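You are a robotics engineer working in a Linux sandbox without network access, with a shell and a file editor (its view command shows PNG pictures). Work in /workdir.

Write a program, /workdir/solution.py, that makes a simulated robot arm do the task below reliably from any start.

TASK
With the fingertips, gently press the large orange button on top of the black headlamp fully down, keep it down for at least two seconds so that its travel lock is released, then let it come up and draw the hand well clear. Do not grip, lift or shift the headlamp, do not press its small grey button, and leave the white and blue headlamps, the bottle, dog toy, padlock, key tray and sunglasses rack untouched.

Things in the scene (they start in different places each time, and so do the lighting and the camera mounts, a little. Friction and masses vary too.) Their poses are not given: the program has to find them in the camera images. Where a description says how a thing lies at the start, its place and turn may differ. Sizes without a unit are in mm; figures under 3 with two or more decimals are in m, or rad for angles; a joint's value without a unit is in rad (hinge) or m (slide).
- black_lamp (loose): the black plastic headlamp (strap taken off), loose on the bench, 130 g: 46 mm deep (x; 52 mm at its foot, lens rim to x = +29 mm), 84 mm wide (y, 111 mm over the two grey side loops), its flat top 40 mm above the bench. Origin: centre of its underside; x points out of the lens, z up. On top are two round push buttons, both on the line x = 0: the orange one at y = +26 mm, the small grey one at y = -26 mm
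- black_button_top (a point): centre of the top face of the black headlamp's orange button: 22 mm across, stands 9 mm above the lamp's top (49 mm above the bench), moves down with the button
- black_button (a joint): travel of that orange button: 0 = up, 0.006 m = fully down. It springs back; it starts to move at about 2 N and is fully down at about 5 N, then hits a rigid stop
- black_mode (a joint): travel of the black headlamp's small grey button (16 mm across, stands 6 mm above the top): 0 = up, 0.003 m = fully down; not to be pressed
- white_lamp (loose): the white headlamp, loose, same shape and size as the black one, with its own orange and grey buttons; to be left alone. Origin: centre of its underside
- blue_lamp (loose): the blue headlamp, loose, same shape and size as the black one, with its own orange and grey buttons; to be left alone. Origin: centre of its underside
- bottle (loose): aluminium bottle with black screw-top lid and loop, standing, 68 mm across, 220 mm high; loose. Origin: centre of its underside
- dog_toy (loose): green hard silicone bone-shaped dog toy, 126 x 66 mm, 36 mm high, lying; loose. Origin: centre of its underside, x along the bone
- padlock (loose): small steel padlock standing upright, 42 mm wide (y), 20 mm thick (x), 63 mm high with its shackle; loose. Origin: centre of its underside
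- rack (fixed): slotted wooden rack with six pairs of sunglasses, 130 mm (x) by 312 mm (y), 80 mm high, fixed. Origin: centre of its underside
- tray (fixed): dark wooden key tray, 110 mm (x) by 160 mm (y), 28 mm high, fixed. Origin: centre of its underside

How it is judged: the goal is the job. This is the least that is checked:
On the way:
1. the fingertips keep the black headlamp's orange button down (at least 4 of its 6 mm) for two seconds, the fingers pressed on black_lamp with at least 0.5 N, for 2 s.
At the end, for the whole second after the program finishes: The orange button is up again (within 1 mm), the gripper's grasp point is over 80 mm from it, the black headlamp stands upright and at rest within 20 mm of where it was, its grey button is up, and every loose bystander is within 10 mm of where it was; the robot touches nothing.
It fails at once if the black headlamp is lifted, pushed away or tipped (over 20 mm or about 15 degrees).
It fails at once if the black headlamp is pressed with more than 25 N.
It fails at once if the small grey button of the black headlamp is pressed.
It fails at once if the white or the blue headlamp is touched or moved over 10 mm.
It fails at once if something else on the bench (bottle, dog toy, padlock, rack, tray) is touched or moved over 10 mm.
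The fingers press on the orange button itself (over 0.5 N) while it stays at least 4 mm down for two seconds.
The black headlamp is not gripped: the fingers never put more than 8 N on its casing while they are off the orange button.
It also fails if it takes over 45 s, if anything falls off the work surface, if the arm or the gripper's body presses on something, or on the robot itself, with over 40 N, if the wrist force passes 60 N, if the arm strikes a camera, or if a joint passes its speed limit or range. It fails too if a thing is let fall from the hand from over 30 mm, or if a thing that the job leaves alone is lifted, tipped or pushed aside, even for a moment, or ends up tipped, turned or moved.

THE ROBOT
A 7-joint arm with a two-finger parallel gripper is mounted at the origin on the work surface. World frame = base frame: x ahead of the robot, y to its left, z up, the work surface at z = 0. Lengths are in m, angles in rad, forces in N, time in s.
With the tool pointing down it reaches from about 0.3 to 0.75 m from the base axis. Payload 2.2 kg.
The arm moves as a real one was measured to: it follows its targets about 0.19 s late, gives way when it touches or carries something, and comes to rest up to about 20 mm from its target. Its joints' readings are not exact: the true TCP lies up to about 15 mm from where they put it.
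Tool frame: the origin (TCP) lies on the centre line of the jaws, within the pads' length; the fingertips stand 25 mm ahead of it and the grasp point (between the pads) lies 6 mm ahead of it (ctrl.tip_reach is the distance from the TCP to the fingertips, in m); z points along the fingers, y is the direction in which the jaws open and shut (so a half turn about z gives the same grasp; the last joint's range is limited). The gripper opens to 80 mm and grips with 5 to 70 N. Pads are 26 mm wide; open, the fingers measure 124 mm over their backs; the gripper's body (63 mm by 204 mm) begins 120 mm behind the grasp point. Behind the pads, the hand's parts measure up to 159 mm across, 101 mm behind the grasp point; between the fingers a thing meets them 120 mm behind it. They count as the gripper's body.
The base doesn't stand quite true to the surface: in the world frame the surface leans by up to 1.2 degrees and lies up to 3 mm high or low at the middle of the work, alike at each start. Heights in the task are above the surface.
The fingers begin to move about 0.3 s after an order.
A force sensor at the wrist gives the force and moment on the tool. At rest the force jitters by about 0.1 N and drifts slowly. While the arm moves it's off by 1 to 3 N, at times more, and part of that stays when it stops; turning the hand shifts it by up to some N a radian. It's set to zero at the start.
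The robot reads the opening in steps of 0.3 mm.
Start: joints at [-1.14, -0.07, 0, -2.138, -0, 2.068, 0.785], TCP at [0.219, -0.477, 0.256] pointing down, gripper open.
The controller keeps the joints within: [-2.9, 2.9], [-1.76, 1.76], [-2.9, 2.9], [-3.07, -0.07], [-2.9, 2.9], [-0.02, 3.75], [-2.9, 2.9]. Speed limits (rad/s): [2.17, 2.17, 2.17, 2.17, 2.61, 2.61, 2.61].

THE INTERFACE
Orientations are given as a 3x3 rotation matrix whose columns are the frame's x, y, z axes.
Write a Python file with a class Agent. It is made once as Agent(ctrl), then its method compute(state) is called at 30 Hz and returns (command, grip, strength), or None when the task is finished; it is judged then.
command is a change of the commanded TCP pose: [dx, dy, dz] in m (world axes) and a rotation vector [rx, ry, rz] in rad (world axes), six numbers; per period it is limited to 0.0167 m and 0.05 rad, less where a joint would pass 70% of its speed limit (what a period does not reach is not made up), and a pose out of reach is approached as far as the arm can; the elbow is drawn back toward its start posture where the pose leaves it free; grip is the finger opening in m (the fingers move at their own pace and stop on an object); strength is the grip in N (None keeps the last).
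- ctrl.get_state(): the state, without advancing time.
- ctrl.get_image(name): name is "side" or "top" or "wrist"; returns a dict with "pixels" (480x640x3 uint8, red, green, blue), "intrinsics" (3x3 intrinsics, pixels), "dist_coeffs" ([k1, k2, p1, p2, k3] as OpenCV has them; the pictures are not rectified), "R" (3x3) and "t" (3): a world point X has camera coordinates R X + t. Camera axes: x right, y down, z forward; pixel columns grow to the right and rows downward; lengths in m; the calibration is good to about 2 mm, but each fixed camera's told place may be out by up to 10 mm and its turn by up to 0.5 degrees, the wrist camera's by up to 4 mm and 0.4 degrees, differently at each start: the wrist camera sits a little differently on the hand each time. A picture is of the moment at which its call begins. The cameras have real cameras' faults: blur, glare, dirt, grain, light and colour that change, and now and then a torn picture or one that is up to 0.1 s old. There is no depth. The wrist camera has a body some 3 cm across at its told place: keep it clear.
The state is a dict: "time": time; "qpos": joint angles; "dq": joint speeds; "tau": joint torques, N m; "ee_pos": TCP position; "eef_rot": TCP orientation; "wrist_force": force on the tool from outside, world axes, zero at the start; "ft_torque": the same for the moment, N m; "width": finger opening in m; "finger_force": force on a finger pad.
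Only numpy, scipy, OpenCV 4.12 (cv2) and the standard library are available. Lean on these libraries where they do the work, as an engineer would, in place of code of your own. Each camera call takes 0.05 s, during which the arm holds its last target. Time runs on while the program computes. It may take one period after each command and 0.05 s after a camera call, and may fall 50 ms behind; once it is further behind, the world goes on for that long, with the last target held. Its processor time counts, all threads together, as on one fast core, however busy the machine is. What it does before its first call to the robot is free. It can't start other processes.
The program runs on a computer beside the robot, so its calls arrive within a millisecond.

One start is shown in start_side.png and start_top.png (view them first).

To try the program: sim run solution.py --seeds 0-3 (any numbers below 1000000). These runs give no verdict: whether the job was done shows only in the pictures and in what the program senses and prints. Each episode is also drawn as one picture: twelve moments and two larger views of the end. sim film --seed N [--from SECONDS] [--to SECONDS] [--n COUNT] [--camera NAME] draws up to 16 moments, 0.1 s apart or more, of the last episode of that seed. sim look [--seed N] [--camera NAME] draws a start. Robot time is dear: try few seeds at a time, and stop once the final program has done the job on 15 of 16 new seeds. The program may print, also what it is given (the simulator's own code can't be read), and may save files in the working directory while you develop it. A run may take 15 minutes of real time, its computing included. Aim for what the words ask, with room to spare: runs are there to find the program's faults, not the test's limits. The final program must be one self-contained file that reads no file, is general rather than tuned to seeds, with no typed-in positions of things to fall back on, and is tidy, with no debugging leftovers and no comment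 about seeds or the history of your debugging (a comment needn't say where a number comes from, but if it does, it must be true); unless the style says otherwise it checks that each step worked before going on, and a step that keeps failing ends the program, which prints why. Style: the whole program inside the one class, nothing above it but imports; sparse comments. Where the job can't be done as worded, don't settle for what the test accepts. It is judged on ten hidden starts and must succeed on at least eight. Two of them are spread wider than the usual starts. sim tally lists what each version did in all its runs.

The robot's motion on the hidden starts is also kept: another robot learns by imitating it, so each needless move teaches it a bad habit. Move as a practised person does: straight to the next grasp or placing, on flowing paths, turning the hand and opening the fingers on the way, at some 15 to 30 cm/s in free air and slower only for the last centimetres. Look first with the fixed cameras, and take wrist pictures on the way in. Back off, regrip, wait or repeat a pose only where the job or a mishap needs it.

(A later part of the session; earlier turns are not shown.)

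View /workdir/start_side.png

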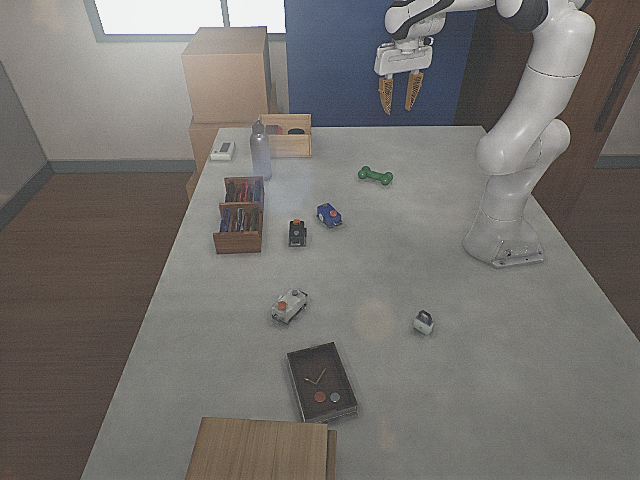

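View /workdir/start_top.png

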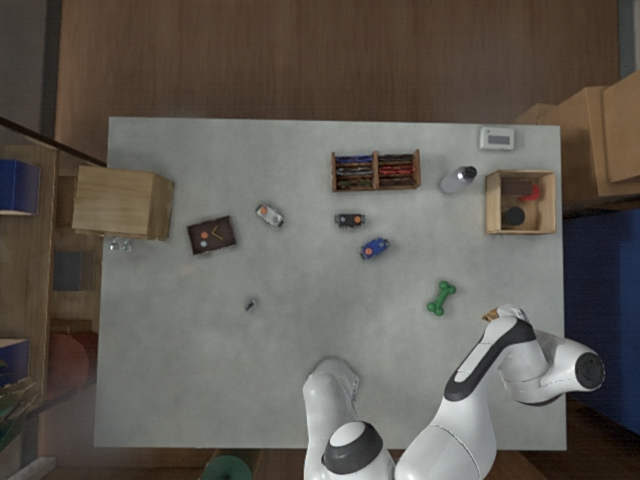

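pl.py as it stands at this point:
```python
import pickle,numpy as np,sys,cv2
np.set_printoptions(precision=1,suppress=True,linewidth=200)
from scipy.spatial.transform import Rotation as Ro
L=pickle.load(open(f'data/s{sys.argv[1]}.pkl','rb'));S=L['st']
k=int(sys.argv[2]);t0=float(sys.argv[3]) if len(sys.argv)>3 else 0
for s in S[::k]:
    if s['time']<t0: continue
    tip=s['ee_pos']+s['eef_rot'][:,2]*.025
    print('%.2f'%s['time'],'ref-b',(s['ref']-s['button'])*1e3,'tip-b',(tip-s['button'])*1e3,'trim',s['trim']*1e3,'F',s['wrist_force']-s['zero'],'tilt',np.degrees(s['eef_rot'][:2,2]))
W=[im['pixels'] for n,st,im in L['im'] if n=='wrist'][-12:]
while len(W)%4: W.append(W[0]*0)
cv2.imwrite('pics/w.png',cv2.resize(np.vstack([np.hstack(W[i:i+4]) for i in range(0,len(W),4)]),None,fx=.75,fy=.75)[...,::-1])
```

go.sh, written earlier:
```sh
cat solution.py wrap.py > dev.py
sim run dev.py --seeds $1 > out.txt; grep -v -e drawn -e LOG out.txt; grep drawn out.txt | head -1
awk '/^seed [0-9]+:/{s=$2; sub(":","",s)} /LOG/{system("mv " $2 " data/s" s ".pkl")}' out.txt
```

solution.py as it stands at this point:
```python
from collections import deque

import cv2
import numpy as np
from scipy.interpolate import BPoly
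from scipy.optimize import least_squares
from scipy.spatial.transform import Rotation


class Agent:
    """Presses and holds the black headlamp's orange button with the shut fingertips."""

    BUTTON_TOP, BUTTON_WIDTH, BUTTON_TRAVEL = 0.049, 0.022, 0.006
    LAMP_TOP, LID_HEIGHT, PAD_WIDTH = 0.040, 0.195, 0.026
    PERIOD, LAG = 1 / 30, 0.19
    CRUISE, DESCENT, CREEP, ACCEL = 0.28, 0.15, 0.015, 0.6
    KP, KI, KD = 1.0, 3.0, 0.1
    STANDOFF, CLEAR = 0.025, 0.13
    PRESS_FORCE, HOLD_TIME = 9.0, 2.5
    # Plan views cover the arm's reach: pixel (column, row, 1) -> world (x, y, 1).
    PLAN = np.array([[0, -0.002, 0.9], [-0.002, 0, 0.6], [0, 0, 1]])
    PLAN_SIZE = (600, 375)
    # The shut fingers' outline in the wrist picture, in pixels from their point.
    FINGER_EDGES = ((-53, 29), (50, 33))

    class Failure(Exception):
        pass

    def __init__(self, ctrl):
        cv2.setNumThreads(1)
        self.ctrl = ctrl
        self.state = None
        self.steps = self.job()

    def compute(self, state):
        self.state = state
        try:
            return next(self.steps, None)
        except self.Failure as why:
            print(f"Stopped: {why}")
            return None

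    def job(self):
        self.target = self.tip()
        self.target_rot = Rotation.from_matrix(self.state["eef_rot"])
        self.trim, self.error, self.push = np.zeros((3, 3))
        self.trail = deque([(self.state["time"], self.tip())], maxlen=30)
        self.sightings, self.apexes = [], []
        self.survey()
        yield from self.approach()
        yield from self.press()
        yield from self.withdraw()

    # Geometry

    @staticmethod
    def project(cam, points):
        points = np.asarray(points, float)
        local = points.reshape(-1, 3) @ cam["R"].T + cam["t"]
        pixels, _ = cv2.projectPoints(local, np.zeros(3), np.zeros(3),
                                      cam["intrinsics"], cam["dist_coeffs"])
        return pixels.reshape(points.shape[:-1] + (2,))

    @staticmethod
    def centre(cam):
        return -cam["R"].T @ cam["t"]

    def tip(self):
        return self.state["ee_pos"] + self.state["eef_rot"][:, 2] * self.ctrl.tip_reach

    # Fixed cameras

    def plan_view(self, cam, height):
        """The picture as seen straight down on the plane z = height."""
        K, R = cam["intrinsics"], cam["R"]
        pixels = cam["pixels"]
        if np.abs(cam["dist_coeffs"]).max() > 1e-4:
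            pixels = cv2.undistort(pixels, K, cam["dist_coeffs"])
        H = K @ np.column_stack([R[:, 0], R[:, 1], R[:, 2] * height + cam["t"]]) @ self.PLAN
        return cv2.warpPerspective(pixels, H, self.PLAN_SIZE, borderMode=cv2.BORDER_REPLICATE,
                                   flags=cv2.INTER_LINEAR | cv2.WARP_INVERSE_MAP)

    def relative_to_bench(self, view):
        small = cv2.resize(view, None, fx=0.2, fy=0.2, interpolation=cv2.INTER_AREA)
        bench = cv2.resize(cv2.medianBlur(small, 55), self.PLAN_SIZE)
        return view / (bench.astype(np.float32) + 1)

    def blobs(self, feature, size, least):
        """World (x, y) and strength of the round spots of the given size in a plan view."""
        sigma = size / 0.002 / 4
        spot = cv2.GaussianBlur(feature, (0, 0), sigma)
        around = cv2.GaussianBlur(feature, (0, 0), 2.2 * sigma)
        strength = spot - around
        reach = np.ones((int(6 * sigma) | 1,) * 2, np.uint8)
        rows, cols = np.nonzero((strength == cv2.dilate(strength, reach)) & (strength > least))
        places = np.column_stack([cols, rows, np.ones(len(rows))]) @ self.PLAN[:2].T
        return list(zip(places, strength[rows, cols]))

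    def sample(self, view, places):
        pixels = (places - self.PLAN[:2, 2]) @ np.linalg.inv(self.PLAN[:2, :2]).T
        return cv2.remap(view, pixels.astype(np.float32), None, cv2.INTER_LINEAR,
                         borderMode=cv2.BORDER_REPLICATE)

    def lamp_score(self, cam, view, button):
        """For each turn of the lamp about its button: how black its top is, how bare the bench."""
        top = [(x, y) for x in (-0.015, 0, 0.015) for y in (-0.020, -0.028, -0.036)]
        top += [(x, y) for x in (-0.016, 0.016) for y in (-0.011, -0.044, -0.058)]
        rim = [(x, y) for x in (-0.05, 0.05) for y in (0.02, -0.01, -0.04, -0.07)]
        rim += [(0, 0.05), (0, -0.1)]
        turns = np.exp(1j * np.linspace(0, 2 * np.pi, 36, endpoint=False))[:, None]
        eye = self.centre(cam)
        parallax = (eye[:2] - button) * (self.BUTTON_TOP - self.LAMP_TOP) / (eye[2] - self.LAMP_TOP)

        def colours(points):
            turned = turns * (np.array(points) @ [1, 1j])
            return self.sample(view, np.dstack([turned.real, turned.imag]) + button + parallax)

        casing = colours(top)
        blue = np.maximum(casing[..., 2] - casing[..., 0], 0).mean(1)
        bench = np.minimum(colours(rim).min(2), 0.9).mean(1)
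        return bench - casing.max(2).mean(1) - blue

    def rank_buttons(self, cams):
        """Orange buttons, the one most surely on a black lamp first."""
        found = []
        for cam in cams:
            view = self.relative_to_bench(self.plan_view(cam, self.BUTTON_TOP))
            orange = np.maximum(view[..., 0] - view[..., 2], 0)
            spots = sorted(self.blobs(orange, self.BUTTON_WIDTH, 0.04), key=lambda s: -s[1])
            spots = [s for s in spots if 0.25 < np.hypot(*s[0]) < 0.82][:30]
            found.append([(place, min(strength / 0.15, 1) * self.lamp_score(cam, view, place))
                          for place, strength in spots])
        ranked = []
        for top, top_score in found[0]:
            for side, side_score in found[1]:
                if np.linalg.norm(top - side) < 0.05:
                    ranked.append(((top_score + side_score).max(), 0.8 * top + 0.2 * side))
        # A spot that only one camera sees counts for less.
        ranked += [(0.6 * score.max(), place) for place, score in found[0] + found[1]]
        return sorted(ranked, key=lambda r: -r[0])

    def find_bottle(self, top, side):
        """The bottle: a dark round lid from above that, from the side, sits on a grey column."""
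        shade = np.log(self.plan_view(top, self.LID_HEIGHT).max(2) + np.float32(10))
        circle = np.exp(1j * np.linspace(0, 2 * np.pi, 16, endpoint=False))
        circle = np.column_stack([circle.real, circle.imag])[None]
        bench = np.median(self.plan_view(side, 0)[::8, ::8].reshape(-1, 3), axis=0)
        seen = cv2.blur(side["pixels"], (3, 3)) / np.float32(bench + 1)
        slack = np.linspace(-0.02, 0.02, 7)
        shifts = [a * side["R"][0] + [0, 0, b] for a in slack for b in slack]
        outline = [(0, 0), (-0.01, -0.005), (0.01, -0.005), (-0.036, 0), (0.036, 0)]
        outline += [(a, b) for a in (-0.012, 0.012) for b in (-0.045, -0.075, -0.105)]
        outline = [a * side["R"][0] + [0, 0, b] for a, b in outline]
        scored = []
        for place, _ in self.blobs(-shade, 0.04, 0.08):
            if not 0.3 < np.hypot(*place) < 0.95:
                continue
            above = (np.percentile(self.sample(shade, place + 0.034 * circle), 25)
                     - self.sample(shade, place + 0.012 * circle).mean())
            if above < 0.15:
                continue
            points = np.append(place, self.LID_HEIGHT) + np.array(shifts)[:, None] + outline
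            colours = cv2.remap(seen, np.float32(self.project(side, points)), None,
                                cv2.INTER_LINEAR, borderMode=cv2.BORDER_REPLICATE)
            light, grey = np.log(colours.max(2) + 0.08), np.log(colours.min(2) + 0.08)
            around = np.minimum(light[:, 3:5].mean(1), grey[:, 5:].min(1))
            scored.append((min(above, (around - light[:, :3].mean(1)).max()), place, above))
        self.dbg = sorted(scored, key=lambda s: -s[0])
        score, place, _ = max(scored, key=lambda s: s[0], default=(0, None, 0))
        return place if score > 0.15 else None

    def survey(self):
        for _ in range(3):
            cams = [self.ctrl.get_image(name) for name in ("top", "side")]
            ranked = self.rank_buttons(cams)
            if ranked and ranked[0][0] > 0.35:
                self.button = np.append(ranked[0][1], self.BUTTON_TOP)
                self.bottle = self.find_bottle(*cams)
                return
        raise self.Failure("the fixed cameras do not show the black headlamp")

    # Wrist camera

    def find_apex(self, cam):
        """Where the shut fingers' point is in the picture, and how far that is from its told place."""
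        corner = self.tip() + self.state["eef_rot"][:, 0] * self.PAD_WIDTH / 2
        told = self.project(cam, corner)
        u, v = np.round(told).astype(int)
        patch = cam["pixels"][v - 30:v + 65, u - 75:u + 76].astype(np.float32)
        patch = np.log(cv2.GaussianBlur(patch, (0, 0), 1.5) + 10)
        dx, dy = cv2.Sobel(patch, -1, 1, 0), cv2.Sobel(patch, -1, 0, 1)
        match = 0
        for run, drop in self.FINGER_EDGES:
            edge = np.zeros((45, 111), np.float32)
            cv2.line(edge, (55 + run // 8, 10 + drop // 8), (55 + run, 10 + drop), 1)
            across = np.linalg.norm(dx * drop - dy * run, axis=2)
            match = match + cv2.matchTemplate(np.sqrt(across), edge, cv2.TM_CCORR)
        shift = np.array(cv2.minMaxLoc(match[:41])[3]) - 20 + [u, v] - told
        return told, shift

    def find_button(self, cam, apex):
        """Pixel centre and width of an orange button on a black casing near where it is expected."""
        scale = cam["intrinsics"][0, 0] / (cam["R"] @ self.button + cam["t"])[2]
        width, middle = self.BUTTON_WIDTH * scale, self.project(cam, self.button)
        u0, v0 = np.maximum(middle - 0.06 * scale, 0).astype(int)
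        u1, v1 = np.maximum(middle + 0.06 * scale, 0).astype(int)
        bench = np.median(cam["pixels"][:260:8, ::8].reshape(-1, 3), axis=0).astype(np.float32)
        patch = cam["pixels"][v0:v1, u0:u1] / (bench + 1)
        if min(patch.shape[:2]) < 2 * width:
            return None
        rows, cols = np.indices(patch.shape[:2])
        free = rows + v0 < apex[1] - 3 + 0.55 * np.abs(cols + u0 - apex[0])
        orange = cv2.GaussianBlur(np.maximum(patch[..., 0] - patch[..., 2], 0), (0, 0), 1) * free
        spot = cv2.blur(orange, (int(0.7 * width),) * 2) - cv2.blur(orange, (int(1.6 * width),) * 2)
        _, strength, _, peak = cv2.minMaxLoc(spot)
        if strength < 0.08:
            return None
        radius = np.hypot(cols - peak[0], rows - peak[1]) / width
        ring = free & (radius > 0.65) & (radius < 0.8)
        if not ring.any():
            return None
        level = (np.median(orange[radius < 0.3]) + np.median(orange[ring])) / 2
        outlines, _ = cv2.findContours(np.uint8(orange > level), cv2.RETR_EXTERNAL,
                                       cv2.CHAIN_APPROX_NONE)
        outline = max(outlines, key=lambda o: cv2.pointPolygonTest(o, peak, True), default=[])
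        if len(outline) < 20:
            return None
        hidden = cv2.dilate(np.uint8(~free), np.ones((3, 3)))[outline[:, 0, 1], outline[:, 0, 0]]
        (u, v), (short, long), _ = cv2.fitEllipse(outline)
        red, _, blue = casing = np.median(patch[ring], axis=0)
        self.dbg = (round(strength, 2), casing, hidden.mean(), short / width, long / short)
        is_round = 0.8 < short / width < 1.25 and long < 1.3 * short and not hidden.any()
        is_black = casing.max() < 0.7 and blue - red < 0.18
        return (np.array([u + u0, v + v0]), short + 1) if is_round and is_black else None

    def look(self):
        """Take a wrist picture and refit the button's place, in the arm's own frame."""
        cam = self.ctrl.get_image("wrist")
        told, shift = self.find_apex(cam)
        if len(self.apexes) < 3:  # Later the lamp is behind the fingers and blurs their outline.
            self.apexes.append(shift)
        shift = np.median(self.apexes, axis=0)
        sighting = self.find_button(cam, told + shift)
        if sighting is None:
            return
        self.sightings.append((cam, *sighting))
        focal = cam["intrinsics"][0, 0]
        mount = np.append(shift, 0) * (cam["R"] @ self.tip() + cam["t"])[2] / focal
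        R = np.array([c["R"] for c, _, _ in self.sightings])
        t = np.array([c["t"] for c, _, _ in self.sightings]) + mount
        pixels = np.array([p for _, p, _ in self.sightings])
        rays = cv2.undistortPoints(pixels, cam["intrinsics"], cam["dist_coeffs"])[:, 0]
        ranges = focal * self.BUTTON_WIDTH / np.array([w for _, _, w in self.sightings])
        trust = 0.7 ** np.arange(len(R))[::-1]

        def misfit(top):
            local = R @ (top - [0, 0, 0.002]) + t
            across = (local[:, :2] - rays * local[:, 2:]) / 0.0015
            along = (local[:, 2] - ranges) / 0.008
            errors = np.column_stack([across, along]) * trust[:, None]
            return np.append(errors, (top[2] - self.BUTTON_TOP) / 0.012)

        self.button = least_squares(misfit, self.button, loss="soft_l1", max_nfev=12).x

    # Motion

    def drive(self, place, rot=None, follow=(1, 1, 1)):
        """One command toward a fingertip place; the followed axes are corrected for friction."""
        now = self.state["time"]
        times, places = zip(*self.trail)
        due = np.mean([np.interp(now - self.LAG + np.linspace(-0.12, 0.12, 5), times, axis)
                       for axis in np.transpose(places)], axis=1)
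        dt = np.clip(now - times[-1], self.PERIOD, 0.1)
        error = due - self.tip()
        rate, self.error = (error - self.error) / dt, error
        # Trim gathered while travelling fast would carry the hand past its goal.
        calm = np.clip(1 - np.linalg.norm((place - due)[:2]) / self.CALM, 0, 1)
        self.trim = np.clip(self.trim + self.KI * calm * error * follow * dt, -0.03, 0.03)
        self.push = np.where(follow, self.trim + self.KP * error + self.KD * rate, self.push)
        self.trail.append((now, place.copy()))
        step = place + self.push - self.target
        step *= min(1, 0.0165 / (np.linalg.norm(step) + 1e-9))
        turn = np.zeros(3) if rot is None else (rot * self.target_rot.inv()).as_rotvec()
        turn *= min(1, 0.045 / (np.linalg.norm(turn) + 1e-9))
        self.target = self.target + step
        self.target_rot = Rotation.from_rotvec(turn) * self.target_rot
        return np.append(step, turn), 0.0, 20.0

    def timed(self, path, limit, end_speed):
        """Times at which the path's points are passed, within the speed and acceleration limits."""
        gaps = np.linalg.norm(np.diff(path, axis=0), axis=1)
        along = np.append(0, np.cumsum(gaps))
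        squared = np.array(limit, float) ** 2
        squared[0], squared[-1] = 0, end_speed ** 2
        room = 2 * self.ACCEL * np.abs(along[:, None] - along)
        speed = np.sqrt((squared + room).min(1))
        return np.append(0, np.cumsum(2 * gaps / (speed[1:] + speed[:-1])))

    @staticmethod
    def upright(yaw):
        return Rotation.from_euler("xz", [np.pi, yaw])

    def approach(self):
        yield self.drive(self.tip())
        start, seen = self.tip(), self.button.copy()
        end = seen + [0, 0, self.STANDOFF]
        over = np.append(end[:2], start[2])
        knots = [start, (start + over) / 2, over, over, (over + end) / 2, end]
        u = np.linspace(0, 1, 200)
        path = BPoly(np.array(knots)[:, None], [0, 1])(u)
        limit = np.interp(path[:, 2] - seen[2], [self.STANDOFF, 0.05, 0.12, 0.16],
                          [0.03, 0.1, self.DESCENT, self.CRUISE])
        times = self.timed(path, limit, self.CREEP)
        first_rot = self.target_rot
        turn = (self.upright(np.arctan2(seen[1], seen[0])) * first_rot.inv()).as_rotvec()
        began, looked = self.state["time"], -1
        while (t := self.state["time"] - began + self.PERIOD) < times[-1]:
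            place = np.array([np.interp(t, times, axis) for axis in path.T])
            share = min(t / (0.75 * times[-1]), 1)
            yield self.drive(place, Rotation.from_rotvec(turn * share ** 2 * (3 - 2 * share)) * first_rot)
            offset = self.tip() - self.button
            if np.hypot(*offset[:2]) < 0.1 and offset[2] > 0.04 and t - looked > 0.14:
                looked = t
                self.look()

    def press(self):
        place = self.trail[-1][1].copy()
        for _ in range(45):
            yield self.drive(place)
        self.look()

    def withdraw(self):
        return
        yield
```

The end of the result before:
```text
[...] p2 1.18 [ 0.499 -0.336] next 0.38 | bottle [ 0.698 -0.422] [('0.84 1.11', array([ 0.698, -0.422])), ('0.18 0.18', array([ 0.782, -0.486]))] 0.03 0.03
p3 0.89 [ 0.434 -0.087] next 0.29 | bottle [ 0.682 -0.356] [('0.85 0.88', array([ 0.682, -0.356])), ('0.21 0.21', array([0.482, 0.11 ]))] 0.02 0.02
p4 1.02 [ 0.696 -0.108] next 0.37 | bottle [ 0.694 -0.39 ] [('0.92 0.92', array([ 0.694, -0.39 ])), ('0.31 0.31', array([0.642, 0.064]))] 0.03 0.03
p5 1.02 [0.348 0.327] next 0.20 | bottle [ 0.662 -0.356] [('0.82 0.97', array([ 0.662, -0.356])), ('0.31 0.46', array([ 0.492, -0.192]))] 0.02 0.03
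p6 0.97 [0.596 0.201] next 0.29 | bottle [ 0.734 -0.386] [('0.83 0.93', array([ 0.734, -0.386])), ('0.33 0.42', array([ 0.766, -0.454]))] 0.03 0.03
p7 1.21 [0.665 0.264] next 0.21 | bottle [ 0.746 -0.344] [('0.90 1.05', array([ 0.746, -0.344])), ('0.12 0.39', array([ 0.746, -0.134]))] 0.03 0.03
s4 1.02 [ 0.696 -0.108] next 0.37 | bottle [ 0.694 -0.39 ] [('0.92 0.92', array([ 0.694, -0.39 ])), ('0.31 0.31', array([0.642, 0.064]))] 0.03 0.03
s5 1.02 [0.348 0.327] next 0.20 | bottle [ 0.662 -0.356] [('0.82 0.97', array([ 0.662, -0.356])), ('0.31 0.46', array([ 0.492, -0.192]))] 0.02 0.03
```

```bash
cd /workdir; python3 - <<'E'
s=open('solution.py').read()
a=s.index('    def job(self):');b=s.index('    # Geometry')
s=s[:a]+'''    def job(self):
        self.target = self.tip()
        self.target_rot = Rotation.from_matrix(self.state["eef_rot"])
        self.trim, self.error, self.push, self.zero = np.zeros((4, 3))
        self.trail = deque([(self.state["time"], self.tip())], maxlen=30)
        self.forces = deque(maxlen=24)
        self.apexes = []
        candidates = self.survey()
        yield self.drive(self.tip())
        for _ in range(3):
            self.button, self.sightings = np.append(candidates[0], self.BUTTON_TOP), []
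            try:
                yield from self.approach()
                yield from self.touch()
                yield from self.press()
                trouble = None
            except self.Failure as why:
                trouble = why
                print(f"Backing off: {why}")
            yield from self.withdraw()
            if trouble is None:
                print("Done: the button was held fully down and let go.")
                return
            if not self.sightings and len(candidates) > 1:
                candidates.pop(0)
        raise self.Failure(f"three tries failed, the last because {trouble}")

'''+s[b:]
a=s.index('    def survey(self):');b=s.index('    # Wrist camera')
s=s[:a]+'''    def survey(self):
        """Find the bottle, and return the likely places of the black lamp's button, best first."""
        for _ in range(3):
            cams = [self.ctrl.get_image(name) for name in ("top", "side")]
            candidates = []
            for score, place in self.rank_buttons(cams):
                if score > 0.25 and all(np.linalg.norm(place - c) > 0.05 for c in candidates):
                    candidates.append(place)
            if candidates:
                self.bottle = self.find_bottle(*cams)
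                return candidates
        raise self.Failure("the fixed cameras do not show the black headlamp")

'''+s[b:]
s=s.replace('''        self.state = state
        try:''','''        self.state = state
        self.forces.append(state["wrist_force"])
        try:''').replace("        self.forces = deque(maxlen=24)\n","").replace("        self.steps = self.job()","        self.forces = deque(maxlen=24)\n        self.steps = self.job()")
s=s.replace("    KP, KI, KD = 1.0, 3.0, 0.1\n","    KP, KI, KD, CALM = 0.7, 2.5, 0.07, 0.015\n").replace("STANDOFF, CLEAR = 0.025, 0.13","STANDOFF, CLEAR = 0.012, 0.14")
a=s.index('    @staticmethod\n    def upright')
s=s[:a]+'''    def load(self):
        return np.mean(list(self.forces)[-2:], axis=0) - self.zero

    def choose_yaw(self, path):
        """Face away from the base, turned no more than it takes to keep the hand off the bottle."""
        natural = np.arctan2(path[-1, 1], path[-1, 0])
        if self.bottle is None:
            return natural
        turns = np.radians(np.arange(-90, 91, 5))
        low = path[path[:, 2] < 0.14]
        local = ((self.bottle - low[:, :2]) @ [1, 1j]) * np.exp(-1j * (natural + turns))[:, None]
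        to_body = np.hypot(local.real, np.maximum(np.abs(local.imag) - 0.085, 0)) - 0.036
        to_camera = np.abs(local - 0.07) - 0.03
        gap = np.minimum(to_body, to_camera).min(1) - self.BOTTLE_RADIUS
        return natural + turns[np.argmin(np.abs(turns) + 100 * np.maximum(0.05 - gap, 0))]

    def route(self, start, end):
        """One curve that crosses above the bench and comes straight down on its end."""
        over = np.append(end[:2], max(start[2], 0.2))
        middle = (start + over) / 2
        middle[:2] *= max(1, min(np.hypot(*start[:2]), np.hypot(*end[:2])) / np.hypot(*middle[:2]) * 0.9)
        knots = np.array([start, middle, over, over, (over + end) / 2, end])
        u = np.linspace(0, 1, 200)
        path = BPoly(knots[:, None], [0, 1])(u)
        if self.bottle is not None and np.linalg.norm(path[:, :2] - self.bottle, axis=1).min() < 0.11:
            knots[1:4, 2] += 0.08
            path = BPoly(knots[:, None], [0, 1])(u)
        return path

    def approach(self):
        """Sweep to just above the button, bending the path by what the wrist camera sees."""
        seen = self.button.copy()
        path = self.route(self.trail[-1][1], seen + [0, 0, self.STANDOFF])
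        limit = np.interp(path[:, 2] - seen[2], [self.STANDOFF, 0.05, 0.11, 0.16],
                          [0.025, 0.1, self.DESCENT, self.CRUISE])
        times = self.timed(path, limit, self.CREEP)
        first_rot = self.target_rot
        last_rot = Rotation.from_euler("xz", [np.pi, self.choose_yaw(path)])
        turn = (last_rot * first_rot.inv()).as_rotvec()
        turning = np.interp(-0.13, -path[100:, 2] + seen[2], times[100:])
        bend, t, pace = np.zeros(3), 0.0, 1.0
        began = before = looked = self.state["time"] - self.PERIOD
        while t < times[-1]:
            now = self.state["time"]
            dt, before = min(now - before, 0.1), now
            # Without two sightings of the button the hand stops while it is still in view.
            blind = len(self.sightings) < 2 and self.trail[-1][1][2] < seen[2] + 0.11
            pace = np.clip(pace + (-dt if blind else dt) / 0.25, 0, 1)
            t += pace * dt
            if blind and now - began > times[-1] + 0.5:
                raise self.Failure("the wrist camera sees no orange button on a black lamp here")
            if np.linalg.norm(self.load()) > 7:
                raise self.Failure("the hand met something on the way")
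            bend += (self.button - seen - bend) * min(dt / 0.15, 1)
            place = np.array([np.interp(t, times, axis) for axis in path.T]) + bend
            share = min(t / turning, 1)
            rot = Rotation.from_rotvec(turn * share ** 2 * (3 - 2 * share)) * first_rot
            yield self.drive(place, rot)
            offset = self.tip() - self.button
            near = np.hypot(*offset[:2]) < 0.12 and offset[2] > 0.06 and self.state["width"] < 0.002
            if near and self.state["time"] - looked > 0.14:
                looked = self.state["time"]
                self.look()

    def touch(self):
        """Creep down until the button pushes back."""
        place, began = self.trail[-1][1].copy(), self.state["time"]
        while True:
            self.zero = np.median(self.forces, axis=0)
            if self.load()[2] > 1.4:
                return
            offset = self.tip() - self.button
            if offset[2] < -0.02 or self.state["time"] - began > 5:
                raise self.Failure("the fingertips did not meet the button")
            place[:2] += 0.2 * (self.button - place)[:2]
            place[2] -= self.CREEP * self.PERIOD * np.interp(np.hypot(*offset[:2]), [0.004, 0.007], [1, 0])
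            yield self.drive(place)

    def press(self):
        """Build up a gentle force, and hold it once the button is at its stop."""
        first, began, held = self.tip(), self.state["time"], 0.0
        place = self.trail[-1][1].copy()
        place[:2] = first[:2]
        while held < self.HOLD_TIME:
            force = self.load()[2]
            travel = first[2] - self.tip()[2]
            held = held + self.PERIOD if force > 6.5 and travel > 0.0045 else 0.0
            if force > 16 or travel > 0.016 or self.state["time"] - began > 7:
                raise self.Failure(f"the button did not go down ({travel * 1000:.1f} mm at {force:.1f} N)")
            place[2] -= np.clip(0.004 * (self.PRESS_FORCE - force), -0.02, 0.025) * self.PERIOD
            yield self.drive(place, follow=(1, 1, 0))

    def withdraw(self):
        """Rise straight up, slowly at first so that the button comes up under the fingers."""
        place, speed, began = self.trail[-1][1].copy(), 0.0, self.state["time"]
        goal = max(self.button[2] + self.CLEAR, place[2])
        while goal - place[2] > 1e-3 or self.tip()[2] < goal - 0.02:
            if self.state["time"] - began > 5:
                raise self.Failure("the hand could not be drawn clear")
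            limit = 0.06 if self.tip()[2] < self.button[2] and self.load()[2] > 1.4 else 0.25
            speed = min(speed + self.ACCEL * self.PERIOD, limit,
                        np.sqrt(2 * self.ACCEL * max(goal - place[2], 0)))
            place[2] += speed * self.PERIOD
            yield self.drive(place, follow=(1, 1, 0))
'''
s=s.replace("    LAMP_TOP, LID_HEIGHT, PAD_WIDTH = 0.040, 0.195, 0.026","    LAMP_TOP, PAD_WIDTH = 0.040, 0.026\n    LID_HEIGHT, BOTTLE_RADIUS = 0.195, 0.034")
open('solution.py','w').write(s)
E
bash go.sh 4-5; python3 pl.py 5 3 2.9;python3 pl.py 4 3 2.2
```

```text
seed 4: ran (10.55 s)
  peaks (forces smoothed over 0.04 s; joint_speed as a share of its limit): {'wrist_N': 11.02, 'joint_speed': 0.36}
  printed:
    Done: the button was held fully down and let go.
seed 5: ran (11.32 s)
  peaks (forces smoothed over 0.04 s; joint_speed as a share of its limit): {'wrist_N': 11.93, 'joint_speed': 0.29}
  printed:
    Done: the button was held fully down and let go.
2 run
seed 4 drawn, picture: /workdir/pics/film_12_4.png
2.90 ref-b [   7.  -106.2  162.4] tip-b [   3.8 -169.4  169. ] trim [ 0.1  0.3 -0. ] F [ 0.3 -1.1 -0.4] tilt [ 0.6 -0.7]
3.00 ref-b [  6.  -79.  156.9] tip-b [   4.  -141.9  167. ] trim [ 0.1  0.3 -0. ] F [ 0.2 -2.3  0.4] tilt [ 0.6 -0.5]
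3.10 ref-b [ -0.5 -49.2 148. ] tip-b [  -2.9 -107.1  162.4] trim [ 0.1  0.3 -0. ] F [-0.2 -0.9  0.7] tilt [ 0.6 -0.1]
3.25 ref-b [  0.7 -22.8 128. ] tip-b [ -6.7 -67.1 149. ] trim [ 0.1  0.3 -0. ] F [-0.8  0.7  0.8] tilt [0.3 0.5]
3.40 ref-b [  0.5  -9.  107.4] tip-b [ -4.1 -41.6 135.3] trim [ 0.1  0.3 -0. ] F [-0.7 -0.5 -0.1] tilt [0.4 0.3]
3.55 ref-b [ 0.1 -3.7 87.5] tip-b [ -2.1 -20.2 115.6] trim [ 0.2  0.5 -0.2] F [ 0.1 -0.6 -0.1] tilt [0.3 0.4]
3.70 ref-b [ 0.1 -1.8 70.4] tip-b [-3.8 -9.3 94.8] trim [ 1.1  1.2 -0.9] F [-0.3  0.2 -0.8] tilt [-0.4  0.4]
3.85 ref-b [ 0.3 -1.  54.7] tip-b [-1.1 -6.1 79.9] trim [ 1.8  2.1 -1.9] F [-0.2 -1.4 -0.7] tilt [-0.5  0.4]
4.00 ref-b [ 0.1 -0.2 40.6] tip-b [ 0.6 -1.9 64.3] trim [ 1.7  2.5 -3.7] F [ 0.5 -0.6 -0.3] tilt [-0.5  0.4]
4.15 ref-b [ 0.  -0.1 30. ] tip-b [-1.   0.5 46.3] trim [ 1.9  2.2 -4.7] F [-0.7 -0.8 -0.7] tilt [-0.7  0.4]
4.25 ref-b [ 0.  -0.  24.5] tip-b [-1.2  0.  36.4] trim [ 2.2  2.1 -4.8] F [-0.2 -0.5 -0.1] tilt [-0.8  0.4]
4.35 ref-b [ 0. -0. 20.] tip-b [ 0.1 -0.4 29.1] trim [ 2.3  2.1 -4.7] F [ 0.3 -0.8  0.2] tilt [-0.9  0.4]
4.45 ref-b [ 0.  -0.  16.3] tip-b [ 0.6  0.2 23.6] trim [ 2.2  2.1 -4.5] F [ 0.3 -0.3  0.3] tilt [-0.9  0.4]
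4.55 ref-b [ 0.  -0.  13.4] tip-b [-0.1  0.9 18.9] trim [ 2.2  1.9 -4.3] F [-0.4 -1.  -0. ] tilt [-1.   0.5]
4.65 ref-b [ 0.  -0.  11.5] tip-b [-0.4  0.8 15.3] trim [ 2.3  1.7 -4. ] F [ 0.   0.2 -0.3] tilt [-1.   0.5]
4.75 ref-b [ 0. -0. 10.] tip-b [ 0.   0.4 12.6] trim [ 2.3  1.6 -3.8] F [-0.1  0.1 -0. ] tilt [-1.   0.4]
4.85 ref-b [ 0.  -0.   8.5] tip-b [ 0.3  0.4 10.7] trim [ 2.2  1.5 -3.6] F [-0.2  0.  -0.2] tilt [-1.   0.4]
4.95 ref-b [ 0. -0.  7.] tip-b [0.2 0.6 9.3] trim [ 2.2  1.4 -3.4] F [-0.2  0.3  0. ] tilt [-1.   0.5]
5.05 ref-b [ 0.  -0.   5.5] tip-b [0.  0.6 7.9] trim [ 2.2  1.2 -3.3] F [-0.2  0.1 -0. ] tilt [-1.   0.5]
5.15 ref-b [ 0. -0.  4.] tip-b [0.1 0.4 6.7] trim [ 2.2  1.1 -3.2] F [0.1 0.2 0.4] tilt [-1.   0.5]
5.25 ref-b [ 0.  -0.   2.5] tip-b [0.2 0.2 5.3] trim [ 2.1  1.  -3.2] F [ 0.  -0.   0.3] tilt [-0.9  0.4]
5.35 ref-b [ 0. -0.  1.] tip-b [0.2 0.2 3.7] trim [ 2.1  1.  -3.2] F [ 0.2  0.  -0. ] tilt [-0.9  0.4]
5.45 ref-b [ 0.  -0.  -0.5] tip-b [0.  0.2 2.2] trim [ 2.   0.9 -3.1] F [ 0.2 -0.1 -0.4] tilt [-0.9  0.4]
5.55 ref-b [ 0. -0. -2.] tip-b [0.  0.2 0.7] trim [ 2.   0.8 -3.1] F [ 0.2 -0.3  0.4] tilt [-0.9  0.4]
5.65 ref-b [ 0.1  0.3 -4.2] tip-b [ 0.1  0.3 -0. ] trim [ 2.   0.8 -3.1] F [-0.8 -0.5  1.7] tilt [-0.9  0.4]
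5.75 ref-b [ 0.1  0.3 -6.7] tip-b [ 0.1  0.3 -0.3] trim [ 2.   0.7 -3.1] F [-0.5 -0.4  2.4] tilt [-0.9  0.4]
5.85 ref-b [ 0.1  0.3 -9.1] tip-b [ 0.2  0.4 -1.3] trim [ 2.   0.7 -3.1] F [-0.6 -0.7  3.3] tilt [-0.8  0.4]
5.95 ref-b [  0.1   0.3 -11.3] tip-b [ 0.3  0.5 -2.9] trim [ 1.9  0.6 -3.1] F [-1.1 -0.5  3.6] tilt [-0.7  0.4]
6.05 ref-b [  0.1   0.3 -13.3] tip-b [ 0.3  0.6 -4.6] trim [ 1.9  0.5 -3.1] F [-0.9 -0.5  4.1] tilt [-0.7  0.4]
6.15 ref-b [  0.1   0.3 -14.9] tip-b [ 0.3  0.7 -6.1] trim [ 1.8  0.4 -3.1] F [-2.1 -1.1  8.2] tilt [-0.7  0.5]
6.25 ref-b [  0.1   0.3 -15.1] tip-b [ 0.8  1.  -6. ] trim [ 1.7  0.3 -3.1] F [-1.8 -1.1  8.1] tilt [-0.6  0.5]
6.35 ref-b [  0.1   0.3 -15.5] tip-b [ 1.1  1.2 -6.1] trim [ 1.5  0.  -3.1] F [-1.8 -1.1  8.2] tilt [-0.5  0.5]
6.45 ref-b [  0.1   0.3 -15.6] tip-b [ 1.2  1.2 -6.1] trim [ 1.2 -0.2 -3.1] F [-2.2 -1.3  9.2] tilt [-0.4  0.5]
6.55 ref-b [  0.1   0.3 -15.4] tip-b [ 1.3  1.3 -6.2] trim [ 0.9 -0.4 -3.1] F [-2.4 -1.1  9.8] tilt [-0.4  0.5]
6.65 ref-b [  0.1   0.3 -15. ] tip-b [ 1.4  1.4 -6.2] trim [ 0.6 -0.7 -3.1] F [-2.1 -1.1 10.1] tilt [-0.3  0.5]
6.75 ref-b [  0.1   0.3 -14.4] tip-b [ 1.4  1.4 -6.3] trim [ 0.3 -1.  -3.1] F [-2.4 -1.4 10.9] tilt [-0.3  0.4]
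6.85 ref-b [  0.1   0.3 -13.5] tip-b [ 1.4  1.4 -6.3] trim [-0.  -1.3 -3.1] F [-2.3 -1.2 11.5] tilt [-0.3  0.4]
6.95 ref-b [  0.1   0.3 -12.6] tip-b [ 1.4  1.4 -6.3] trim [-0.3 -1.5 -3.1] F [-2.5 -1.1 11.2] tilt [-0.3  0.4]
7.05 ref-b [  0.1   0.3 -11.8] tip-b [ 1.4  1.4 -6.2] trim [-0.7 -1.8 -3.1] F [-2.8 -1.4 10.7] tilt [-0.2  0.4]
7.15 ref-b [  0.1   0.3 -11.3] tip-b [ 1.5  1.4 -6.1] trim [-1.  -2.1 -3.1] F [-2.5 -0.8 10. ] tilt [-0.2  0.3]
7.25 ref-b [  0.1   0.3 -11. ] tip-b [ 1.5  1.4 -6.1] trim [-1.3 -2.4 -3.1] F [-2.3 -1.   9.9] tilt [-0.2  0.3]
7.35 ref-b [  0.1   0.3 -10.8] tip-b [ 1.5  1.4 -6.1] trim [-1.7 -2.7 -3.1] F [-2.2 -0.5  9.3] tilt [-0.2  0.3]
7.45 ref-b [  0.1   0.3 -10.8] tip-b [ 1.4  1.4 -6.1] trim [-2.  -3.  -3.1] F [-2.2 -0.5  8.8] tilt [-0.1  0.3]
7.55 ref-b [  0.1   0.3 -10.9] tip-b [ 1.5  1.4 -6. ] trim [-2.3 -3.2 -3.1] F [-2.  -0.1  8.6] tilt [-0.1  0.2]
7.65 ref-b [  0.1   0.3 -11. ] tip-b [ 1.4  1.3 -6. ] trim [-2.7 -3.5 -3.1] F [-1.9  0.   8.8] tilt [-0.1  0.2]
7.75 ref-b [  0.1   0.3 -11.1] tip-b [ 1.4  1.3 -6. ] trim [-3.  -3.8 -3.1] F [-1.7  0.2  8.7] tilt [-0.1  0.2]
7.85 ref-b [  0.1   0.3 -11.3] tip-b [ 1.4  1.3 -6.1] trim [-3.3 -4.  -3.1] F [-1.7  0.2  8.6] tilt [-0.   0.2]
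7.95 ref-b [  0.1   0.3 -11.4] tip-b [ 1.4  1.3 -6. ] trim [-3.6 -4.3 -3.1] F [-1.7  0.4  8.6] tilt [0.  0.2]
8.05 ref-b [  0.1   0.3 -11.5] tip-b [ 1.4  1.3 -6. ] trim [-3.9 -4.6 -3.1] F [-1.6  0.4  8.7] tilt [0.1 0.3]
8.15 ref-b [  0.1   0.3 -11.6] tip-b [ 1.3  1.3 -6. ] trim [-4.2 -4.8 -3.1] F [-1.6  0.5  8.8] tilt [0.2 0.3]
8.25 ref-b [  0.1   0.3 -11.7] tip-b [ 1.3  1.3 -6.1] trim [-4.5 -5.1 -3.1] F [-1.7  0.8  8.9] tilt [0.2 0.3]
8.35 ref-b [  0.1   0.3 -11.8] tip-b [ 1.3  1.3 -6.1] trim [-4.8 -5.3 -3.1] F [-1.3  0.8  8.7] tilt [0.2 0.3]
8.45 ref-b [  0.1   0.3 -11.9] tip-b [ 1.3  1.3 -6.1] trim [-5.1 -5.6 -3.1] F [-1.4  0.9  8.9] tilt [0.3 0.3]
8.55 ref-b [  0.1   0.3 -12. ] tip-b [ 1.3  1.3 -6. ] trim [-5.4 -5.8 -3.1] F [-1.3  1.1  8.8] tilt [0.3 0.3]
8.65 ref-b [  0.1   0.3 -12.1] tip-b [ 1.3  1.3 -6. ] trim [-5.7 -6.1 -3.1] F [-1.2  1.3  8.8] tilt [0.4 0.3]
8.75 ref-b [ 0.1  0.3 -8.1] tip-b [ 1.2  1.3 -6. ] trim [-5.9 -6.3 -3.1] F [-0.9  1.2  8.8] tilt [0.4 0.4]
8.85 ref-b [ 0.1  0.3 -2.1] tip-b [ 1.2  1.2 -5.9] trim [-6.2 -6.6 -3.1] F [-0.9  1.3  7.2] tilt [0.5 0.4]
8.95 ref-b [0.1 0.3 3.9] tip-b [ 1.3  0.8 -5.5] trim [-6.5 -6.8 -3.1] F [-0.8  1.2  4.8] tilt [0.5 0.4]
9.05 ref-b [0.1 0.3 9.9] tip-b [ 1.7  0.3 -4.3] trim [-6.8 -6.8 -3.1] F [-1.   0.5  4.1] tilt [0.6 0.4]
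9.15 ref-b [ 0.1  0.3 15.9] tip-b [ 1.9  0.3 -1.6] trim [-7.3 -6.9 -3.1] F [-0.7  0.5  3.1] tilt [0.8 0.5]
9.25 ref-b [ 0.1  0.3 23.9] tip-b [ 1.7 -0.1  2.1] trim [-7.7 -6.8 -3.1] F [-0.1  0.1  0.2] tilt [0.9 0.5]
9.35 ref-b [ 0.1  0.3 37.9] tip-b [ 0.9 -1.8  5.5] trim [-8.  -6.4 -3.1] F [ 0.4  0.2 -0.1] tilt [0.8 0.4]
9.45 ref-b [ 0.1  0.3 57.9] tip-b [-0.  -3.  10.8] trim [-8.  -5.7 -3.1] F [-0.2 -0.  -1. ] tilt [0.7 0.2]
9.55 ref-b [ 0.1  0.3 82.5] tip-b [-1.4 -3.7 20.6] trim [-7.7 -4.8 -3.1] F [-0.3 -0.2 -1.5] tilt [0.6 0. ]
9.65 ref-b [  0.1   0.3 106.4] tip-b [-1.1 -3.  37.5] trim [-7.4 -3.9 -3.1] F [ 0.3 -0.5 -0.7] tilt [ 0.5 -0.1]
9.75 ref-b [  0.1   0.3 124.3] tip-b [ 0.4 -1.7 60.9] trim [-7.3 -3.3 -3.1] F [ 0.6 -0.4 -0.5] tilt [ 0.6 -0.2]
9.85 ref-b [  0.1   0.3 135.9] tip-b [ 1.2 -1.  86.7] trim [-7.5 -2.9 -3.1] F [ 0.3 -0.1  0.8] tilt [ 0.8 -0.1]
9.95 ref-b [  0.1   0.3 140.3] tip-b [  0.6  -1.  109.5] trim [-7.7 -2.6 -3.1] F [-0.6  0.1  0.8] tilt [1.1 0. ]
2.20 ref-b [-63.8 -49.2 163.6] tip-b [-111.9  -81.3  170.8] trim [0.2 0.2 0. ] F [ 0.5 -0.1  0.4] tilt [ 1.5 -0.1]
2.30 ref-b [-50.3 -20.1 153.9] tip-b [-100.7  -48.3  165.3] trim [0.2 0.2 0. ] F [ 0.4  0.1 -0.1] tilt [ 1.5 -0.1]
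2.45 ref-b [-19.9 -10.  136.7] tip-b [-70.2 -24.1 158.1] trim [0.2 0.2 0. ] F [1.2 0.7 0.5] tilt [1.6 0.2]
2.60 ref-b [ -6.7  -3.7 113.3] tip-b [-42.6 -11.6 148.9] trim [0.2 0.2 0. ] F [0.5 0.3 0.4] tilt [1.5 0.2]
2.75 ref-b [-2.5 -1.5 92. ] tip-b [-19.9  -5.3 127.8] trim [ 0.6  0.1 -0.4] F [ 1.5 -0.1  0.9] tilt [1.3 0.6]
2.90 ref-b [-1.  -0.9 73.5] tip-b [-13.8  -0.2  97.7] trim [ 2.8 -0.4 -0.8] F [ 1.   0.5 -0.7] tilt [0.  1.1]
3.05 ref-b [-0.4 -0.7 56.9] tip-b [-10.   -0.7  80.9] trim [ 5.8 -1.1 -0.8] F [ 0.6 -0.1 -1.2] tilt [-0.5  1.2]
3.20 ref-b [-0.1 -0.2 42.2] tip-b [-5.  -1.7 68.1] trim [ 7.6 -0.9 -2.8] F [ 1.1 -0.4  0.2] tilt [-0.3  1.1]
3.35 ref-b [-0.  -0.  31.1] tip-b [-1.5 -0.2 48.8] trim [ 8.3 -0.8 -4.3] F [ 1.3  0.6 -0. ] tilt [-0.2  1. ]
3.45 ref-b [-0.  -0.  25.4] tip-b [-0.4  0.2 36.9] trim [ 8.5 -0.9 -4.3] F [ 1.7 -0.2 -0.6] tilt [-0.3  1. ]
3.55 ref-b [-0.  -0.  20.8] tip-b [ 0.  -1.1 29. ] trim [ 8.5 -0.8 -3.9] F [ 0.7 -0.2 -0.6] tilt [-0.3  0.8]
3.65 ref-b [-0.  -0.  16.9] tip-b [ 0.5 -2.3 24.7] trim [ 8.4 -0.3 -3.6] F [ 0.6 -0.2 -0.7] tilt [-0.3  0.6]
3.75 ref-b [-0.  -0.  13.8] tip-b [ 0.9 -2.4 21.3] trim [ 8.2  0.3 -3.7] F [ 0.9 -0.2  0.5] tilt [-0.3  0.3]
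3.85 ref-b [-0. -0. 12.] tip-b [ 0.8 -1.9 17.3] trim [ 8.   0.8 -3.8] F [ 0.6 -0.   0.2] tilt [-0.2  0.1]
3.95 ref-b [-0.  -0.  10.5] tip-b [ 0.4 -1.7 13.4] trim [ 7.8  1.3 -3.8] F [-0.5 -0.  -0.3] tilt [-0.3 -0.1]
4.05 ref-b [-0. -0.  9.] tip-b [ 0.3 -1.7 11.2] trim [ 7.7  1.7 -3.6] F [-0.1 -0.2 -0.1] tilt [-0.3 -0.2]
4.15 ref-b [-0.  -0.   7.5] tip-b [ 0.5 -1.6 10.3] trim [ 7.6  2.1 -3.5] F [-0.1 -0.3  0.4] tilt [-0.3 -0.2]
4.25 ref-b [-0. -0.  6.] tip-b [ 0.6 -1.3  9.5] trim [ 7.5  2.4 -3.6] F [ 0.1 -0.1  0.3] tilt [-0.3 -0.2]
4.35 ref-b [-0.  -0.   4.5] tip-b [ 0.4 -0.9  7.9] trim [ 7.4  2.7 -3.8] F [-0.1 -0.   0.1] tilt [-0.3 -0.2]
4.45 ref-b [-0. -0.  3.] tip-b [ 0.1 -0.8  6. ] trim [ 7.4  2.9 -3.9] F [-0.1  0.   0. ] tilt [-0.3 -0.3]
4.55 ref-b [-0.  -0.   1.5] tip-b [ 0.1 -0.6  4.4] trim [ 7.3  3.  -3.9] F [ 0.1  0.2 -0. ] tilt [-0.3 -0.3]
4.65 ref-b [-0. -0.  0.] tip-b [ 0.1 -0.5  3. ] trim [ 7.3  3.2 -3.9] F [0.3 0.1 0.2] tilt [-0.3 -0.3]
4.75 ref-b [-0.  -0.  -1.5] tip-b [ 0.2 -0.4  1.6] trim [ 7.3  3.3 -4. ] F [-0.1  0.1  2. ] tilt [-0.3 -0.3]
4.85 ref-b [ 0.2 -0.5 -4. ] tip-b [ 0.2 -0.4  1.3] trim [ 7.2  3.4 -4. ] F [-0.5  0.   2.4] tilt [-0.3 -0.3]
4.95 ref-b [ 0.2 -0.5 -6.5] tip-b [ 0.2 -0.4  1. ] trim [ 7.2  3.5 -4. ] F [-0.5  0.4  2.6] tilt [-0.3 -0.3]
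5.05 ref-b [ 0.2 -0.5 -9. ] tip-b [ 0.2 -0.4  0.2] trim [ 7.2  3.5 -4. ] F [-0.5  0.4  2.7] tilt [-0.3 -0.4]
5.15 ref-b [  0.2  -0.5 -11.4] tip-b [ 0.2 -0.4 -1.3] trim [ 7.2  3.5 -4. ] F [-0.9  0.8  3.5] tilt [-0.3 -0.4]
5.25 ref-b [  0.2  -0.5 -13.5] tip-b [ 0.2 -0.3 -2.8] trim [ 7.2  3.4 -4. ] F [-0.8  0.3  4.1] tilt [-0.3 -0.4]
5.35 ref-b [  0.2  -0.5 -15.2] tip-b [ 0.2 -0.3 -4.2] trim [ 7.2  3.4 -4. ] F [-1.2  0.2  4.8] tilt [-0.3 -0.4]
5.45 ref-b [  0.2  -0.5 -16.4] tip-b [ 0.3 -0.3 -4.8] trim [ 7.2  3.3 -4. ] F [-2.   0.5  7.2] tilt [-0.2 -0.4]
5.55 ref-b [  0.2  -0.5 -16.8] tip-b [ 0.4 -0.3 -4.9] trim [ 7.1  3.3 -4. ] F [-2.1  0.5  8.4] tilt [-0.2 -0.4]
5.65 ref-b [  0.2  -0.5 -16.9] tip-b [ 0.4 -0.4 -5. ] trim [ 7.1  3.3 -4. ] F [-2.1  0.6  9.1] tilt [-0.2 -0.4]
5.75 ref-b [  0.2  -0.5 -16.6] tip-b [ 0.4 -0.3 -5.1] trim [ 7.1  3.2 -4. ] F [-2.5  0.6 10. ] tilt [-0.2 -0.4]
5.85 ref-b [  0.2  -0.5 -16. ] tip-b [ 0.4 -0.3 -5.2] trim [ 7.   3.2 -4. ] F [-2.9  0.7 11. ] tilt [-0.2 -0.4]
5.95 ref-b [  0.2  -0.5 -15.3] tip-b [ 0.4 -0.3 -5.1] trim [ 7.   3.1 -4. ] F [-2.9  0.6 10.5] tilt [-0.2 -0.4]
6.05 ref-b [  0.2  -0.5 -14.8] tip-b [ 0.4 -0.3 -5.1] trim [ 6.9  3.1 -4. ] F [-2.6  0.7 10.1] tilt [-0.2 -0.4]
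6.15 ref-b [  0.2  -0.5 -14.4] tip-b [ 0.4 -0.3 -5.1] trim [ 6.9  3.1 -4. ] F [-2.4  0.7  9.7] tilt [-0.2 -0.4]
6.25 ref-b [  0.2  -0.5 -14.1] tip-b [ 0.4 -0.3 -5. ] trim [ 6.8  3.  -4. ] F [-2.6  0.5  9.6] tilt [-0.2 -0.4]
6.35 ref-b [  0.2  -0.5 -13.8] tip-b [ 0.3 -0.3 -5. ] trim [ 6.8  3.  -4. ] F [-2.6  0.5  9.5] tilt [-0.2 -0.4]
6.45 ref-b [  0.2  -0.5 -13.7] tip-b [ 0.4 -0.3 -5. ] trim [ 6.8  2.9 -4. ] F [-2.2  0.6  9.3] tilt [-0.2 -0.4]
6.55 ref-b [  0.2  -0.5 -13.5] tip-b [ 0.4 -0.3 -5. ] trim [ 6.7  2.9 -4. ] F [-2.3  0.4  9.2] tilt [-0.2 -0.4]
6.65 ref-b [  0.2  -0.5 -13.4] tip-b [ 0.3 -0.3 -5. ] trim [ 6.7  2.8 -4. ] F [-2.2  0.6  9.4] tilt [-0.2 -0.4]
6.75 ref-b [  0.2  -0.5 -13.4] tip-b [ 0.3 -0.3 -5. ] trim [ 6.7  2.8 -4. ] F [-2.2  0.6  9. ] tilt [-0.2 -0.4]
6.85 ref-b [  0.2  -0.5 -13.3] tip-b [ 0.3 -0.3 -5. ] trim [ 6.6  2.7 -4. ] F [-2.3  0.7  9.1] tilt [-0.2 -0.4]
6.95 ref-b [  0.2  -0.5 -13.3] tip-b [ 0.3 -0.3 -4.9] trim [ 6.6  2.7 -4. ] F [-2.1  0.6  9.1] tilt [-0.2 -0.4]
7.05 ref-b [  0.2  -0.5 -13.2] tip-b [ 0.3 -0.3 -5. ] trim [ 6.6  2.7 -4. ] F [-2.2  0.7  9.2] tilt [-0.2 -0.4]
7.15 ref-b [  0.2  -0.5 -13.2] tip-b [ 0.3 -0.3 -5. ] trim [ 6.6  2.6 -4. ] F [-2.2  0.5  9.3] tilt [-0.3 -0.4]
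7.25 ref-b [  0.2  -0.5 -13.1] tip-b [ 0.3 -0.3 -5. ] trim [ 6.5  2.6 -4. ] F [-2.2  0.7  9.1] tilt [-0.2 -0.4]
7.35 ref-b [  0.2  -0.5 -13.1] tip-b [ 0.3 -0.3 -4.9] trim [ 6.5  2.5 -4. ] F [-2.2  0.6  9.1] tilt [-0.2 -0.4]
7.45 ref-b [  0.2  -0.5 -13.1] tip-b [ 0.3 -0.3 -4.9] trim [ 6.5  2.5 -4. ] F [-2.3  0.5  9. ] tilt [-0.2 -0.4]
7.55 ref-b [  0.2  -0.5 -13.1] tip-b [ 0.3 -0.3 -5. ] trim [ 6.5  2.4 -4. ] F [-2.2  0.7  9.1] tilt [-0.3 -0.4]
7.65 ref-b [  0.2  -0.5 -13.1] tip-b [ 0.3 -0.3 -4.9] trim [ 6.4  2.4 -4. ] F [-2.1  0.7  8.9] tilt [-0.2 -0.4]
7.75 ref-b [  0.2  -0.5 -13.1] tip-b [ 0.3 -0.3 -4.9] trim [ 6.4  2.3 -4. ] F [-2.1  0.7  8.9] tilt [-0.2 -0.4]
7.85 ref-b [  0.2  -0.5 -13.1] tip-b [ 0.3 -0.3 -4.9] trim [ 6.4  2.3 -4. ] F [-2.1  0.8  9.1] tilt [-0.2 -0.4]
7.95 ref-b [  0.2  -0.5 -12.4] tip-b [ 0.3 -0.3 -5. ] trim [ 6.4  2.3 -4. ] F [-2.1  0.9  8.8] tilt [-0.3 -0.4]
8.05 ref-b [ 0.2 -0.5 -7.1] tip-b [ 0.3 -0.3 -4.9] trim [ 6.3  2.2 -4. ] F [-1.9  0.8  8.8] tilt [-0.2 -0.4]
8.15 ref-b [ 0.2 -0.5 -1.1] tip-b [ 0.4 -0.4 -4.6] trim [ 6.3  2.2 -4. ] F [-1.4  0.6  6.3] tilt [-0.2 -0.4]
8.25 ref-b [ 0.2 -0.5  4.9] tip-b [ 0.6 -0.5 -4.2] trim [ 6.2  2.2 -4. ] F [-1.   0.6  4.7] tilt [-0.2 -0.4]
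8.35 ref-b [ 0.2 -0.5 10.9] tip-b [ 1.2 -0.9 -2.5] trim [ 6.   2.2 -4. ] F [-1.2  0.6  3.6] tilt [-0.1 -0.4]
8.45 ref-b [ 0.2 -0.5 17.6] tip-b [ 2.5 -1.4  1. ] trim [ 5.6  2.4 -4. ] F [-1.2  0.3  2.3] tilt [ 0.2 -0.5]
8.55 ref-b [ 0.2 -0.5 29.6] tip-b [ 3.8 -1.8  4.4] trim [ 4.8  2.7 -4. ] F [-0.4 -0.  -0.3] tilt [ 0.5 -0.6]
8.65 ref-b [ 0.2 -0.5 47.6] tip-b [ 5.2 -1.9  8.3] trim [ 3.7  3.1 -4. ] F [ 0.2 -0.2 -0.8] tilt [ 0.8 -0.7]
8.75 ref-b [ 0.2 -0.5 71.2] tip-b [ 6.2 -2.  16.1] trim [ 2.2  3.5 -4. ] F [ 0.2  0.2 -1.6] tilt [ 1.  -0.7]
8.85 ref-b [ 0.2 -0.5 96.2] tip-b [ 5.1 -1.9 30.5] trim [ 0.9  3.9 -4. ] F [ 0.   0.5 -1.3] tilt [ 1.  -0.8]
8.95 ref-b [  0.2  -0.5 117.1] tip-b [ 2.8 -1.7 52.2] trim [ 0.   4.2 -4. ] F [ 0.7  0.7 -1.1] tilt [ 1.  -0.8]
9.05 ref-b [  0.2  -0.5 131.5] tip-b [ 1.2 -1.3 78.9] trim [-0.3  4.4 -4. ] F [-0.9  0.4  0.3] tilt [ 1.  -0.8]
9.15 ref-b [  0.2  -0.5 139.3] tip-b [  0.5  -0.9 104.8] trim [-0.5  4.6 -4. ] F [0.3 0.  1.6] tilt [ 1.1 -0.8]
9.25 ref-b [  0.2  -0.5 140.3] tip-b [ -0.2  -0.5 124.3] trim [-0.5  4.6 -4. ] F [ 0.3 -0.3  0.9] tilt [ 1.3 -0.9]
```

View /workdir/pics/film_12_5.png

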